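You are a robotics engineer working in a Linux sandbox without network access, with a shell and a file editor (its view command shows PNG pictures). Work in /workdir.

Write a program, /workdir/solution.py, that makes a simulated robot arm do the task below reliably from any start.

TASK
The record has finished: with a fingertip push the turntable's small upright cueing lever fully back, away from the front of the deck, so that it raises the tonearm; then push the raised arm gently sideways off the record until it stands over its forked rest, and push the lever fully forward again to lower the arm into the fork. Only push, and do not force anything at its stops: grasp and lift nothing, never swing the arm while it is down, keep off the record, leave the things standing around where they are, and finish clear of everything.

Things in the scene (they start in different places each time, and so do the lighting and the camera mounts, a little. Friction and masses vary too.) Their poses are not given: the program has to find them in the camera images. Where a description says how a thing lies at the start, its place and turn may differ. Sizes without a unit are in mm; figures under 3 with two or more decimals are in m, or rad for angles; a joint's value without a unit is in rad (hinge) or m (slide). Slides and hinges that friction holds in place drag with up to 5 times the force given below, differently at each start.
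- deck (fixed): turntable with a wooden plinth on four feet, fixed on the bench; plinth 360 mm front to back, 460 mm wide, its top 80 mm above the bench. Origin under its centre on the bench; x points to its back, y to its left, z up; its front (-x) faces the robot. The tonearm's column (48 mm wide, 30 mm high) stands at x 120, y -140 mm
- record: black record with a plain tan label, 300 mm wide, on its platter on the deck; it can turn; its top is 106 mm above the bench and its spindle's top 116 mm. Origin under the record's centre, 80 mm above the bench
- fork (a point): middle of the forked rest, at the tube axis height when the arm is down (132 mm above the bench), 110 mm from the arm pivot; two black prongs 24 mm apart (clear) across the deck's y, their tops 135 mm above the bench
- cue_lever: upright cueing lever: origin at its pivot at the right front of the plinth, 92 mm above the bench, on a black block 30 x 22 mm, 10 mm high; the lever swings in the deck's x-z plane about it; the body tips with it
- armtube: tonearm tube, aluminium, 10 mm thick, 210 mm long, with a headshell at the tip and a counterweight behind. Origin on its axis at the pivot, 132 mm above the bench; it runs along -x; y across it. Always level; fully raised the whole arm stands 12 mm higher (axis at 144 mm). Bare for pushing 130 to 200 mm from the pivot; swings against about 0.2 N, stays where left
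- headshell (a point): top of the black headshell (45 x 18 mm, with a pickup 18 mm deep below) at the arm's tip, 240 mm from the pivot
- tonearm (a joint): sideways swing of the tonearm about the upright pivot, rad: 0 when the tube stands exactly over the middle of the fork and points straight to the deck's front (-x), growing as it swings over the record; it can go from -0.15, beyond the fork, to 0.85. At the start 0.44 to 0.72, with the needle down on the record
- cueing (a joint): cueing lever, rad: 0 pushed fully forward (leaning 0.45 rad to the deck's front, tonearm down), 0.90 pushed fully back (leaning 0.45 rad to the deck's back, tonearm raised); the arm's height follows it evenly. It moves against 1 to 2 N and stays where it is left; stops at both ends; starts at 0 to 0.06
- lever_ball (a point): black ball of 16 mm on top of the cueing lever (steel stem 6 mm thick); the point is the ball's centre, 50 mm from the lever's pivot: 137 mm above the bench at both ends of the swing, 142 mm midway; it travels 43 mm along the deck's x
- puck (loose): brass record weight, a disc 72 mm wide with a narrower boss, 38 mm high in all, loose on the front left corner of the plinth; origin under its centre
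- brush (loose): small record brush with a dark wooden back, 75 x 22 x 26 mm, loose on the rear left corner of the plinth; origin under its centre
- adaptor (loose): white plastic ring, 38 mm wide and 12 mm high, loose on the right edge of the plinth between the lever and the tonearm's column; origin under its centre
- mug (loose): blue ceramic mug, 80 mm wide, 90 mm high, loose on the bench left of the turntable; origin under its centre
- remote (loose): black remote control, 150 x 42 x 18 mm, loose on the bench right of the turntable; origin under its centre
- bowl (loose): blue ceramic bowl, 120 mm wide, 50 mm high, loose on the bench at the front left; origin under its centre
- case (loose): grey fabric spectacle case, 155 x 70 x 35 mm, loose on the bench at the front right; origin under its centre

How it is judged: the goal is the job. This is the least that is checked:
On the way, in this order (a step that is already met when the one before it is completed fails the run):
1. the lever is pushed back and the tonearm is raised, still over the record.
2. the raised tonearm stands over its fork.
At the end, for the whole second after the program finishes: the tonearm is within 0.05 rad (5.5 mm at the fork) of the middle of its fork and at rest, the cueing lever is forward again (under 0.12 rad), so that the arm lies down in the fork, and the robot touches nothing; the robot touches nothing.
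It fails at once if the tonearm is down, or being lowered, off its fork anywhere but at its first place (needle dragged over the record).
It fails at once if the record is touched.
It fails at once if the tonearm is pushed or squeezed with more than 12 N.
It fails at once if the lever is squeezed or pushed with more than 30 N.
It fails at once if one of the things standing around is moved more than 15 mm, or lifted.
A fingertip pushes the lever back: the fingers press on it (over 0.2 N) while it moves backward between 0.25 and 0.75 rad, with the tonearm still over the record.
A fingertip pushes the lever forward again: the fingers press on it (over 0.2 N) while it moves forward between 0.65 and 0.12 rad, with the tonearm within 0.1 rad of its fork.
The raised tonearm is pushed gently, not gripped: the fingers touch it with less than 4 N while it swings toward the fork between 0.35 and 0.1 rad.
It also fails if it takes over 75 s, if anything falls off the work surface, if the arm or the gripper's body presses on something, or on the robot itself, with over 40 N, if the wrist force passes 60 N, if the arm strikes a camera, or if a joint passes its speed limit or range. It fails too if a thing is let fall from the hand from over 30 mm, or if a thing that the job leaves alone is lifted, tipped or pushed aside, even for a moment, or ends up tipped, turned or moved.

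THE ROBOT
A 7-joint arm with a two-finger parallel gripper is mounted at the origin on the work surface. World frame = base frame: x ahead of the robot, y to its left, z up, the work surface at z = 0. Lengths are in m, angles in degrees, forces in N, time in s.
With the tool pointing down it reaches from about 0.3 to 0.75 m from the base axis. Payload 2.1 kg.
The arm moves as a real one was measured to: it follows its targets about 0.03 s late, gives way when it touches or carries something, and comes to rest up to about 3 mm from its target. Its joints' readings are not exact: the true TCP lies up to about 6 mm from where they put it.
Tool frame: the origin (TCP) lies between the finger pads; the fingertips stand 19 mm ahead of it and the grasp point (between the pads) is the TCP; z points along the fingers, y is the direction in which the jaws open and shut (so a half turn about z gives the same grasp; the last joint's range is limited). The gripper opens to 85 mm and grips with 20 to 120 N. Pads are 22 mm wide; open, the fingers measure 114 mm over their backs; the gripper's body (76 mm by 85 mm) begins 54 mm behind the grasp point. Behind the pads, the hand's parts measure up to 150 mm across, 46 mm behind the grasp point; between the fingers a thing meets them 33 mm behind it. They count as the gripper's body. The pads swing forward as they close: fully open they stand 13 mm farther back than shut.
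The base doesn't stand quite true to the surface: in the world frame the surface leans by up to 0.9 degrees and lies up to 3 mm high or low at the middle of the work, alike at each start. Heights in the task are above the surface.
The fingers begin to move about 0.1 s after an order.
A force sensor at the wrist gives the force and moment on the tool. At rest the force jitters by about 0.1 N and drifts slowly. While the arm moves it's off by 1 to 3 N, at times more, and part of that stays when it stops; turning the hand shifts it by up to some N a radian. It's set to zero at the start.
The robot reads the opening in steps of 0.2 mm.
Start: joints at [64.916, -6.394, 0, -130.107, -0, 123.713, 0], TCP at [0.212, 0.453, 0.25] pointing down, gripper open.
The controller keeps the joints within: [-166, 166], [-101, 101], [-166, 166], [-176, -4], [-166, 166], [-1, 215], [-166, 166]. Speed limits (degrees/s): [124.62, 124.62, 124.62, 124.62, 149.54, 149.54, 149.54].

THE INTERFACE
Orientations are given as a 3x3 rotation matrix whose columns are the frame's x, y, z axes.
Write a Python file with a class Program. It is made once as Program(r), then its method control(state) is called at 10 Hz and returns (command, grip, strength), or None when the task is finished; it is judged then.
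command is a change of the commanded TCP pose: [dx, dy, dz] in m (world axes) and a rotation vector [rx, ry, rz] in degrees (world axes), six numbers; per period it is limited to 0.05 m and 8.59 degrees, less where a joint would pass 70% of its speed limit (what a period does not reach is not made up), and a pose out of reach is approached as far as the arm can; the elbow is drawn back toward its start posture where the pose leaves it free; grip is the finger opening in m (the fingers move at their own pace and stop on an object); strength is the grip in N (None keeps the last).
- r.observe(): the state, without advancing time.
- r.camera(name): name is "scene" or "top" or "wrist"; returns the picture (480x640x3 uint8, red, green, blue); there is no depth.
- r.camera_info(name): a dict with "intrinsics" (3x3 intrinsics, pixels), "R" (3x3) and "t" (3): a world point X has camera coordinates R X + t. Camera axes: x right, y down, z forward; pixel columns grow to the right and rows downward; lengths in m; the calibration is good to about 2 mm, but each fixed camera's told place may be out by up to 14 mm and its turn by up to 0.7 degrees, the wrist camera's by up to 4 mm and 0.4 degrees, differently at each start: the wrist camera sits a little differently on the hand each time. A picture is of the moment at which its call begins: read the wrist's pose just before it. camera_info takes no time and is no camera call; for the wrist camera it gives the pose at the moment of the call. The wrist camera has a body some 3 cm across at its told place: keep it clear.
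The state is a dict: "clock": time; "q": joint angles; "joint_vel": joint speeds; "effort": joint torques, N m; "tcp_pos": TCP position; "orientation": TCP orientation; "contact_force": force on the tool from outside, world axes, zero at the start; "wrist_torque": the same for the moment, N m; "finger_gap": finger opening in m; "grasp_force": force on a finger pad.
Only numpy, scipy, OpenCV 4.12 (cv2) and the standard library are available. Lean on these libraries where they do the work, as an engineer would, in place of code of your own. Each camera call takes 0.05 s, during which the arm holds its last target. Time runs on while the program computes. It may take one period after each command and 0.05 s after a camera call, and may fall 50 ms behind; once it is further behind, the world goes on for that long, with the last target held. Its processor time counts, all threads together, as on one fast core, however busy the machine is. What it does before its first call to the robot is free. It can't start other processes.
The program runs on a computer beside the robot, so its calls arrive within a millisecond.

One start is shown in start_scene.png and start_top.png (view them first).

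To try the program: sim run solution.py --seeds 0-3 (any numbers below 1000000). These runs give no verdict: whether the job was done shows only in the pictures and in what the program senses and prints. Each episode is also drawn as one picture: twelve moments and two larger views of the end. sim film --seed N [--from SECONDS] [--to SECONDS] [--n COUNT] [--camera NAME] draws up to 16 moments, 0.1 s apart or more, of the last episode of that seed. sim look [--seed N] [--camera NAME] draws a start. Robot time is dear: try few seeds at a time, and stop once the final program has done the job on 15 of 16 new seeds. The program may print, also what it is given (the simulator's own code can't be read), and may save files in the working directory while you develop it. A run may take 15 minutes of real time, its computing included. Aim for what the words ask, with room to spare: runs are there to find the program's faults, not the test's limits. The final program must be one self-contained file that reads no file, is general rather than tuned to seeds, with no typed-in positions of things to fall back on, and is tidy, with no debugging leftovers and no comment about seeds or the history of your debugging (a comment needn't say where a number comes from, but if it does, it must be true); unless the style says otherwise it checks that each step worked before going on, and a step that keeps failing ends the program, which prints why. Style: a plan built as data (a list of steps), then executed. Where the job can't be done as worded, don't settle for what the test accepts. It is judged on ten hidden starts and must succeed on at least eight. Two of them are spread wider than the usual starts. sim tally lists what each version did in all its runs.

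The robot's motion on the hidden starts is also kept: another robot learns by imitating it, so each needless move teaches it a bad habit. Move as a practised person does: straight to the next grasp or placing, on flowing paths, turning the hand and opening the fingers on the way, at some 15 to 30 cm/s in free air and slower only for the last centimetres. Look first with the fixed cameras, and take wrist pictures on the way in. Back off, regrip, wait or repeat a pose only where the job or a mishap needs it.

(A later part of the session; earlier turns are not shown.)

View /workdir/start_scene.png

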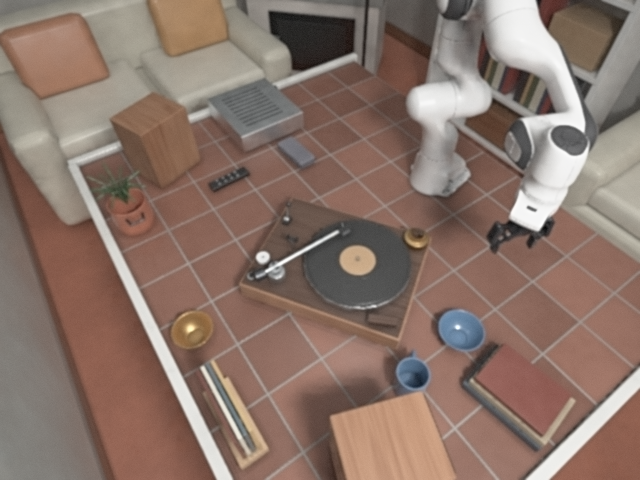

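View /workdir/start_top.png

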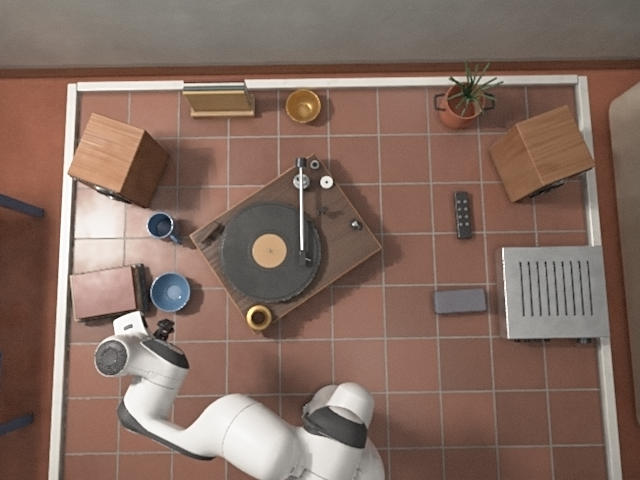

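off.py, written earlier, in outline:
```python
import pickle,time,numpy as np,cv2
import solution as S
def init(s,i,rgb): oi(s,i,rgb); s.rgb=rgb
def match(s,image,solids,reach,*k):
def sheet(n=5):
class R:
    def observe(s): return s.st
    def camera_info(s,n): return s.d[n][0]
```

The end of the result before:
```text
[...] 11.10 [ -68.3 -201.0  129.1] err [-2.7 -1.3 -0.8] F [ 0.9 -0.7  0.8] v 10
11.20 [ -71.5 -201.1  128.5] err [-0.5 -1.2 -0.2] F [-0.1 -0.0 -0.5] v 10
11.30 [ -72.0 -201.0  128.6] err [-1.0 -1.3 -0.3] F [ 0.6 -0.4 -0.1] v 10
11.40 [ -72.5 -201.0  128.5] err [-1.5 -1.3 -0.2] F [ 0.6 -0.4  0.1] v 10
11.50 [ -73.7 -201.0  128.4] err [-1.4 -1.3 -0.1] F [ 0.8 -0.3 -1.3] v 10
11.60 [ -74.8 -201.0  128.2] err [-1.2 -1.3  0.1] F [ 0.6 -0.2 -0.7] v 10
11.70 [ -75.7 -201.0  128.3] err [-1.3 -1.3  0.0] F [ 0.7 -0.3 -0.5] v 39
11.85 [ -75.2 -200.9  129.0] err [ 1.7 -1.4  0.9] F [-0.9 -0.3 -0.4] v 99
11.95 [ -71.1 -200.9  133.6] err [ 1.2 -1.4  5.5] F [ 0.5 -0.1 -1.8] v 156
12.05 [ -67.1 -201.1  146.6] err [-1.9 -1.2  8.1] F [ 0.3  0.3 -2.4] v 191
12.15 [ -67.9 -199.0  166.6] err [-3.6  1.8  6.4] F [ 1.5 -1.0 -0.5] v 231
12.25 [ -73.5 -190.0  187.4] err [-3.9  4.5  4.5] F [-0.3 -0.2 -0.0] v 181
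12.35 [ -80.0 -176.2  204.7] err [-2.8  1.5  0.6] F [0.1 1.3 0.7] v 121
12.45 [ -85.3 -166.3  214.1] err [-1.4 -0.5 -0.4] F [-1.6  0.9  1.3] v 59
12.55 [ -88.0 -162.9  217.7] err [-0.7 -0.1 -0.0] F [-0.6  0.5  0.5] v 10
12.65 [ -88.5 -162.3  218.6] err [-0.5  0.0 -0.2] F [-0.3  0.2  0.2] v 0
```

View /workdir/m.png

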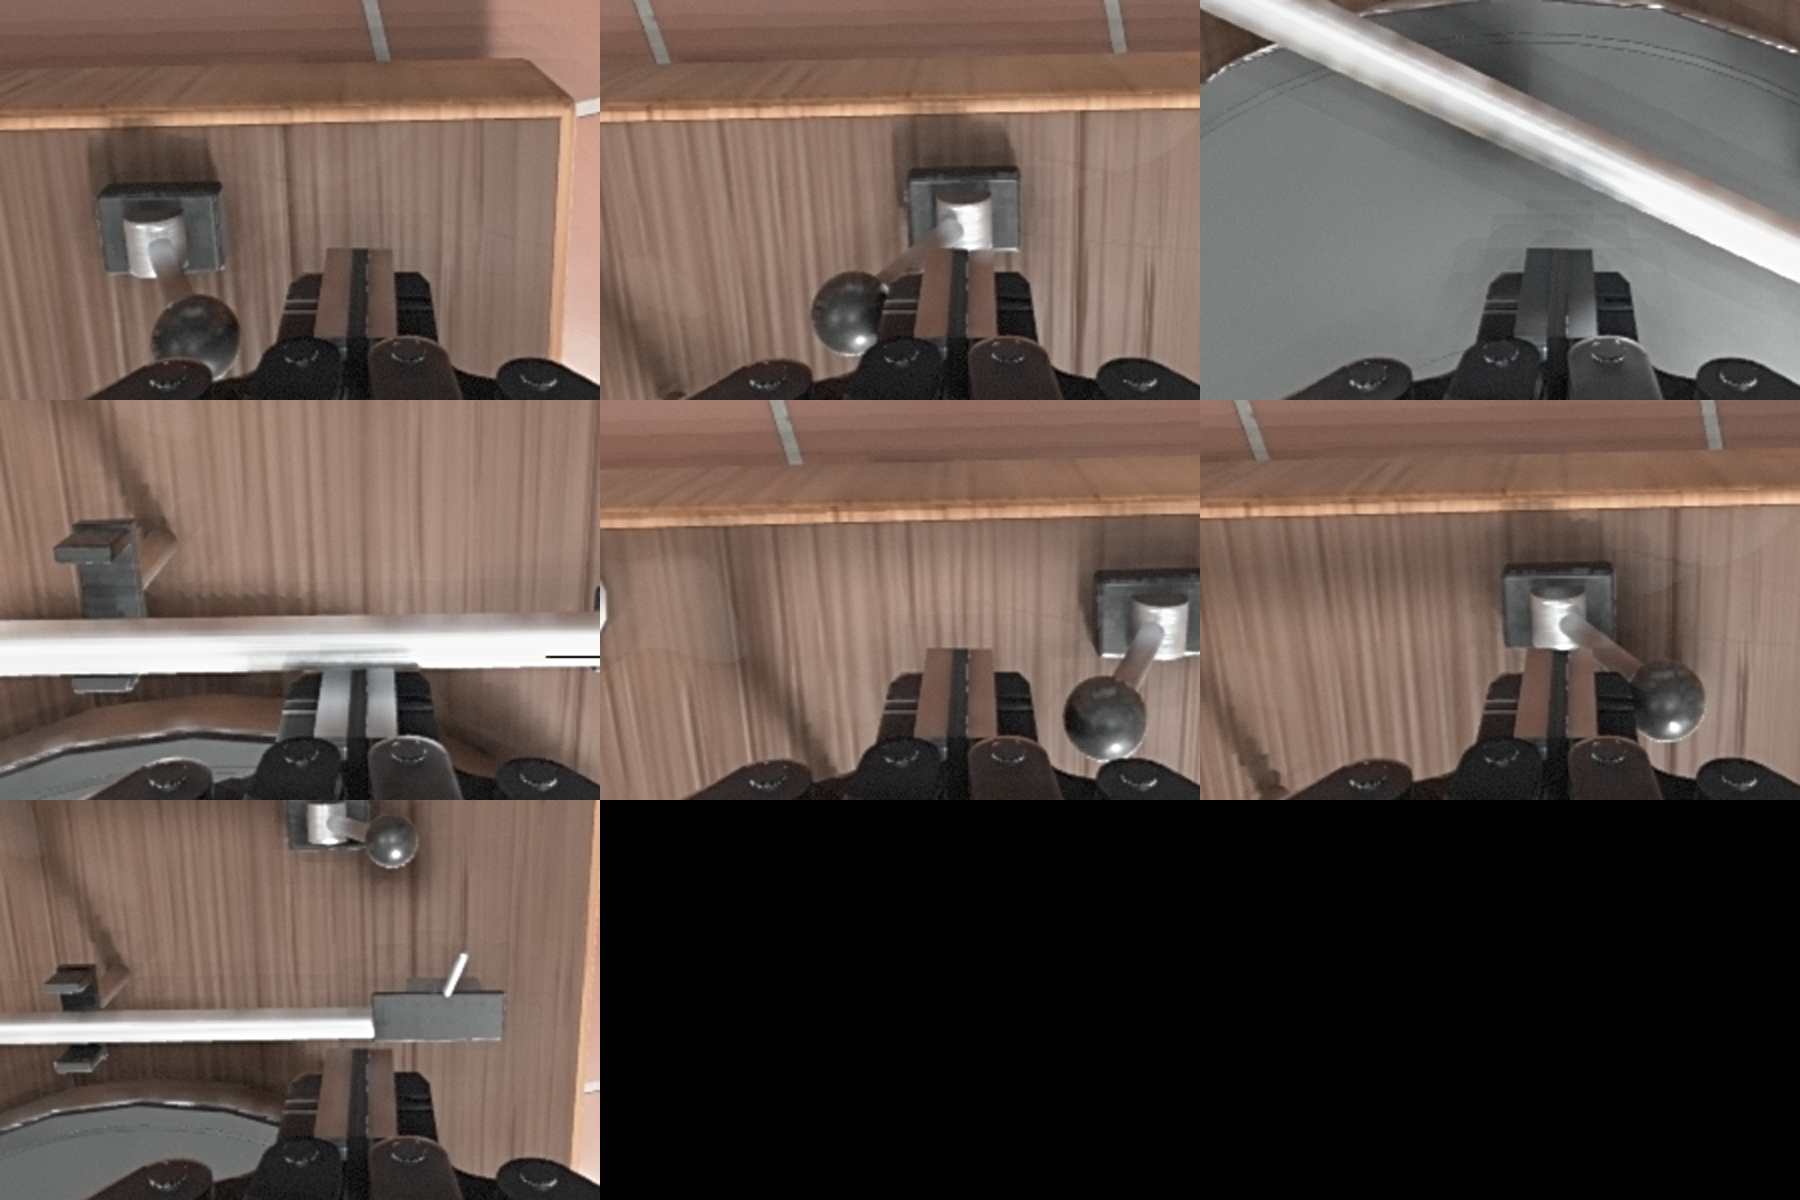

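```bash
cd /workdir; cat > tri.py <<'E'
from off import *
from scipy.optimize import least_squares
np.set_printoptions(precision=1)
L,P,o,A=pickle.load(open('data/r_0.03459.pkl','rb'))
F=[p[1:] for p in P[1:]]+[l[1:4] for l in pickle.load(open('data/p1.pkl','rb'))[30:48]]
A=S.turn(-.2)
for name,sh,g in(('block',S.BLOCK_SHAPE,o+S.turn(-.22)@[-.074,-.202,.094]),('fork',S.FORK_SHAPE,o+S.turn(-.22)@S.FORK),('ball',S.BALL_SHAPE,o+S.turn(-.22)@[-.095,-.202,.139])):
  obs=[]
  for i,(st,c,im) in enumerate(F):
    q=S.Picture(c,im);q.eye+=st['orientation']@[-.0031,.0001,.0014]
    s=q.find(sh,g,A,.008)
    if s is not None and not(name=='fork' and 2<=i<=8 and i!=4): obs.append((i,q.eye,s))
  lm=S.Landmark(g);lm.rows,lm.values=[],[]
  for i,e,s in obs: lm.add(e,s)
  print(name,lm.position*1e3)
  for i,e,s in obs:
    s=e+(s-e)*(lm.position[2]-e[2])/(s[2]-e[2]);print(i,A.T@(e-lm.position)*1e3,A.T@(s-lm.position)*1e3)
E
python3 tri.py
```

```text
block [ 434.9 -181.9  100.9]
0 [-53.3  31.5 253.8] [-0.2  0.6 -0. ]
1 [-56.9 -13.5 239. ] [-0.4 -0.1 -0. ]
2 [-55.4 -71.6 164.4] [-1.  -1.5 -0. ]
3 [ -4.7 -72.7 173.7] [ 0.5  1.  -0. ]
5 [ 26.    3.5 179.7] [ 1.5 -0.6 -0. ]
6 [ 44.4 -73.5 170.7] [-1.7  0.9 -0. ]
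7 [ -6.9 -73.1 175.8] [ 0.3  0.9 -0. ]
8 [-18.9 -33.8 266.3] [ 0.8 -1.  -0. ]
9 [-33.5  72.3 278.3] [ 0.7  0.7 -0. ]
10 [-37.   51.8 273.6] [ 0.6  0.3 -0. ]
11 [-40.3  32.9 269.2] [ 0.4  0.3 -0. ]
12 [-43.   17.1 265.4] [ 0.2 -0.  -0. ]
13 [-44.9   5.8 262.7] [-0. -0. -0.]
14 [-45.8  -0.2 261.4] [-0.  -0.2 -0. ]
15 [-46.9  -0.3 262.4] [-0. -0. -0.]
16 [-46.9  -1.  261.6] [-0.  -0.2 -0. ]
17 [-47.7  -4.6 259.2] [-0.3 -0.2 -0. ]
18 [-49.3 -11.7 254.2] [-0.1 -0.4 -0. ]
19 [-51.3 -20.6 247.7] [-0.2 -0.2 -0. ]
20 [-53.7 -30.7 240.3] [-0.3 -0.4 -0. ]
21 [-56.2 -41.7 232.4] [-0.2  0.3 -0. ]
22 [-58.6 -51.9 225.1] [-0.1  0.6 -0. ]
23 [-60.5 -60.5 219. ] [-0.  -0.3 -0. ]
24 [-61.9 -66.7 214.5] [-0.1  1.  -0. ]
25 [-62.5 -70.  212.3] [-0.1  0.6 -0. ]
26 [-62.5 -69.9 212.4] [-0.3 -1.7 -0. ]
fork [ 530.3 -139.3  140.1]
0 [-138.3  -29.1  214.6] [0.2 0.4 0. ]
1 [-141.9  -74.2  199.8] [-0.3  0.2  0. ]
4 [-23.8  30.  137.8] [ 0.1 -0.4  0. ]
9 [-118.5   11.7  239. ] [0.4 0.1 0. ]
10 [-122.    -8.8  234.4] [0.4 0.  0. ]
11 [-125.3  -27.8  230. ] [ 0.4 -0.   0. ]
12 [-128.   -43.6  226.2] [ 0.4 -0.1  0. ]
13 [-129.9  -54.8  223.5] [ 0.1 -0.1  0. ]
14 [-130.8  -60.8  222.2] [0.2 0.3 0. ]
15 [-131.9  -60.9  223.2] [0.2 0.3 0. ]
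16 [-131.9  -61.7  222.4] [ 0.1 -0.1  0. ]
17 [-132.7  -65.3  220. ] [0.2 0.3 0. ]
18 [-134.3  -72.4  215. ] [-0.1  0.1  0. ]
19 [-136.4  -81.2  208.5] [ 0.1 -0.2 -0. ]
20 [-138.8  -91.4  201.1] [-0.1 -0.   0. ]
21 [-141.3 -102.3  193.2] [-0.3  0.2 -0. ]
22 [-143.6 -112.6  185.8] [-0.3  0.1  0. ]
23 [-145.5 -121.1  179.7] [-0.5 -0.1  0. ]
24 [-146.9 -127.4  175.3] [-0.6 -0.4  0. ]
25 [-147.6 -130.6  173.1] [-0.6 -0.2  0. ]
26 [-147.5 -130.5  173.1] [-0.6 -0.4  0. ]
ball [ 416.2 -176.9  146. ]
0 [-33.9  30.4 208.8] [0.8 0.4 0. ]
1 [-37.5 -14.6 194. ] [0.5 0.1 0. ]
7 [ 12.5 -74.2 130.7] [-1.7 -1.9  0. ]
8 [  0.4 -34.9 221.2] [-2.5 -1.   0. ]
9 [-14.2  71.2 233.2] [-0.2 -0.3  0. ]
10 [-17.6  50.7 228.5] [0.6 0.2 0. ]
11 [-21.   31.7 224.2] [0.9 0.1 0. ]
12 [-23.7  15.9 220.4] [ 1.1 -0.   0. ]
13 [-25.6   4.7 217.7] [1.2 0.2 0. ]
14 [-26.5  -1.3 216.4] [1.  0.4 0. ]
15 [-27.5  -1.4 217.4] [1.2 0.  0. ]
16 [-27.5  -2.2 216.6] [1.  0.2 0. ]
17 [-28.3  -5.8 214.1] [1.2 0.1 0. ]
18 [-29.9 -12.9 209.2] [ 0.9 -0.3  0. ]
19 [-32.  -21.7 202.7] [ 0.9 -0.4  0. ]
20 [-34.4 -31.8 195.3] [ 0.5 -0.2  0. ]
21 [-36.9 -42.8 187.4] [-1.6  0.6  0. ]
22 [-39.2 -53.  180. ] [-1.   0.8  0. ]
23 [-41.1 -61.6 173.9] [-0.5  0.4  0. ]
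24 [-42.5 -67.9 169.5] [-0.2  0.3  0. ]
25 [-43.2 -71.1 167.3] [-0.6  0.5  0. ]
26 [-43.2 -71.  167.3] [-0.2  0.3  0. ]
```

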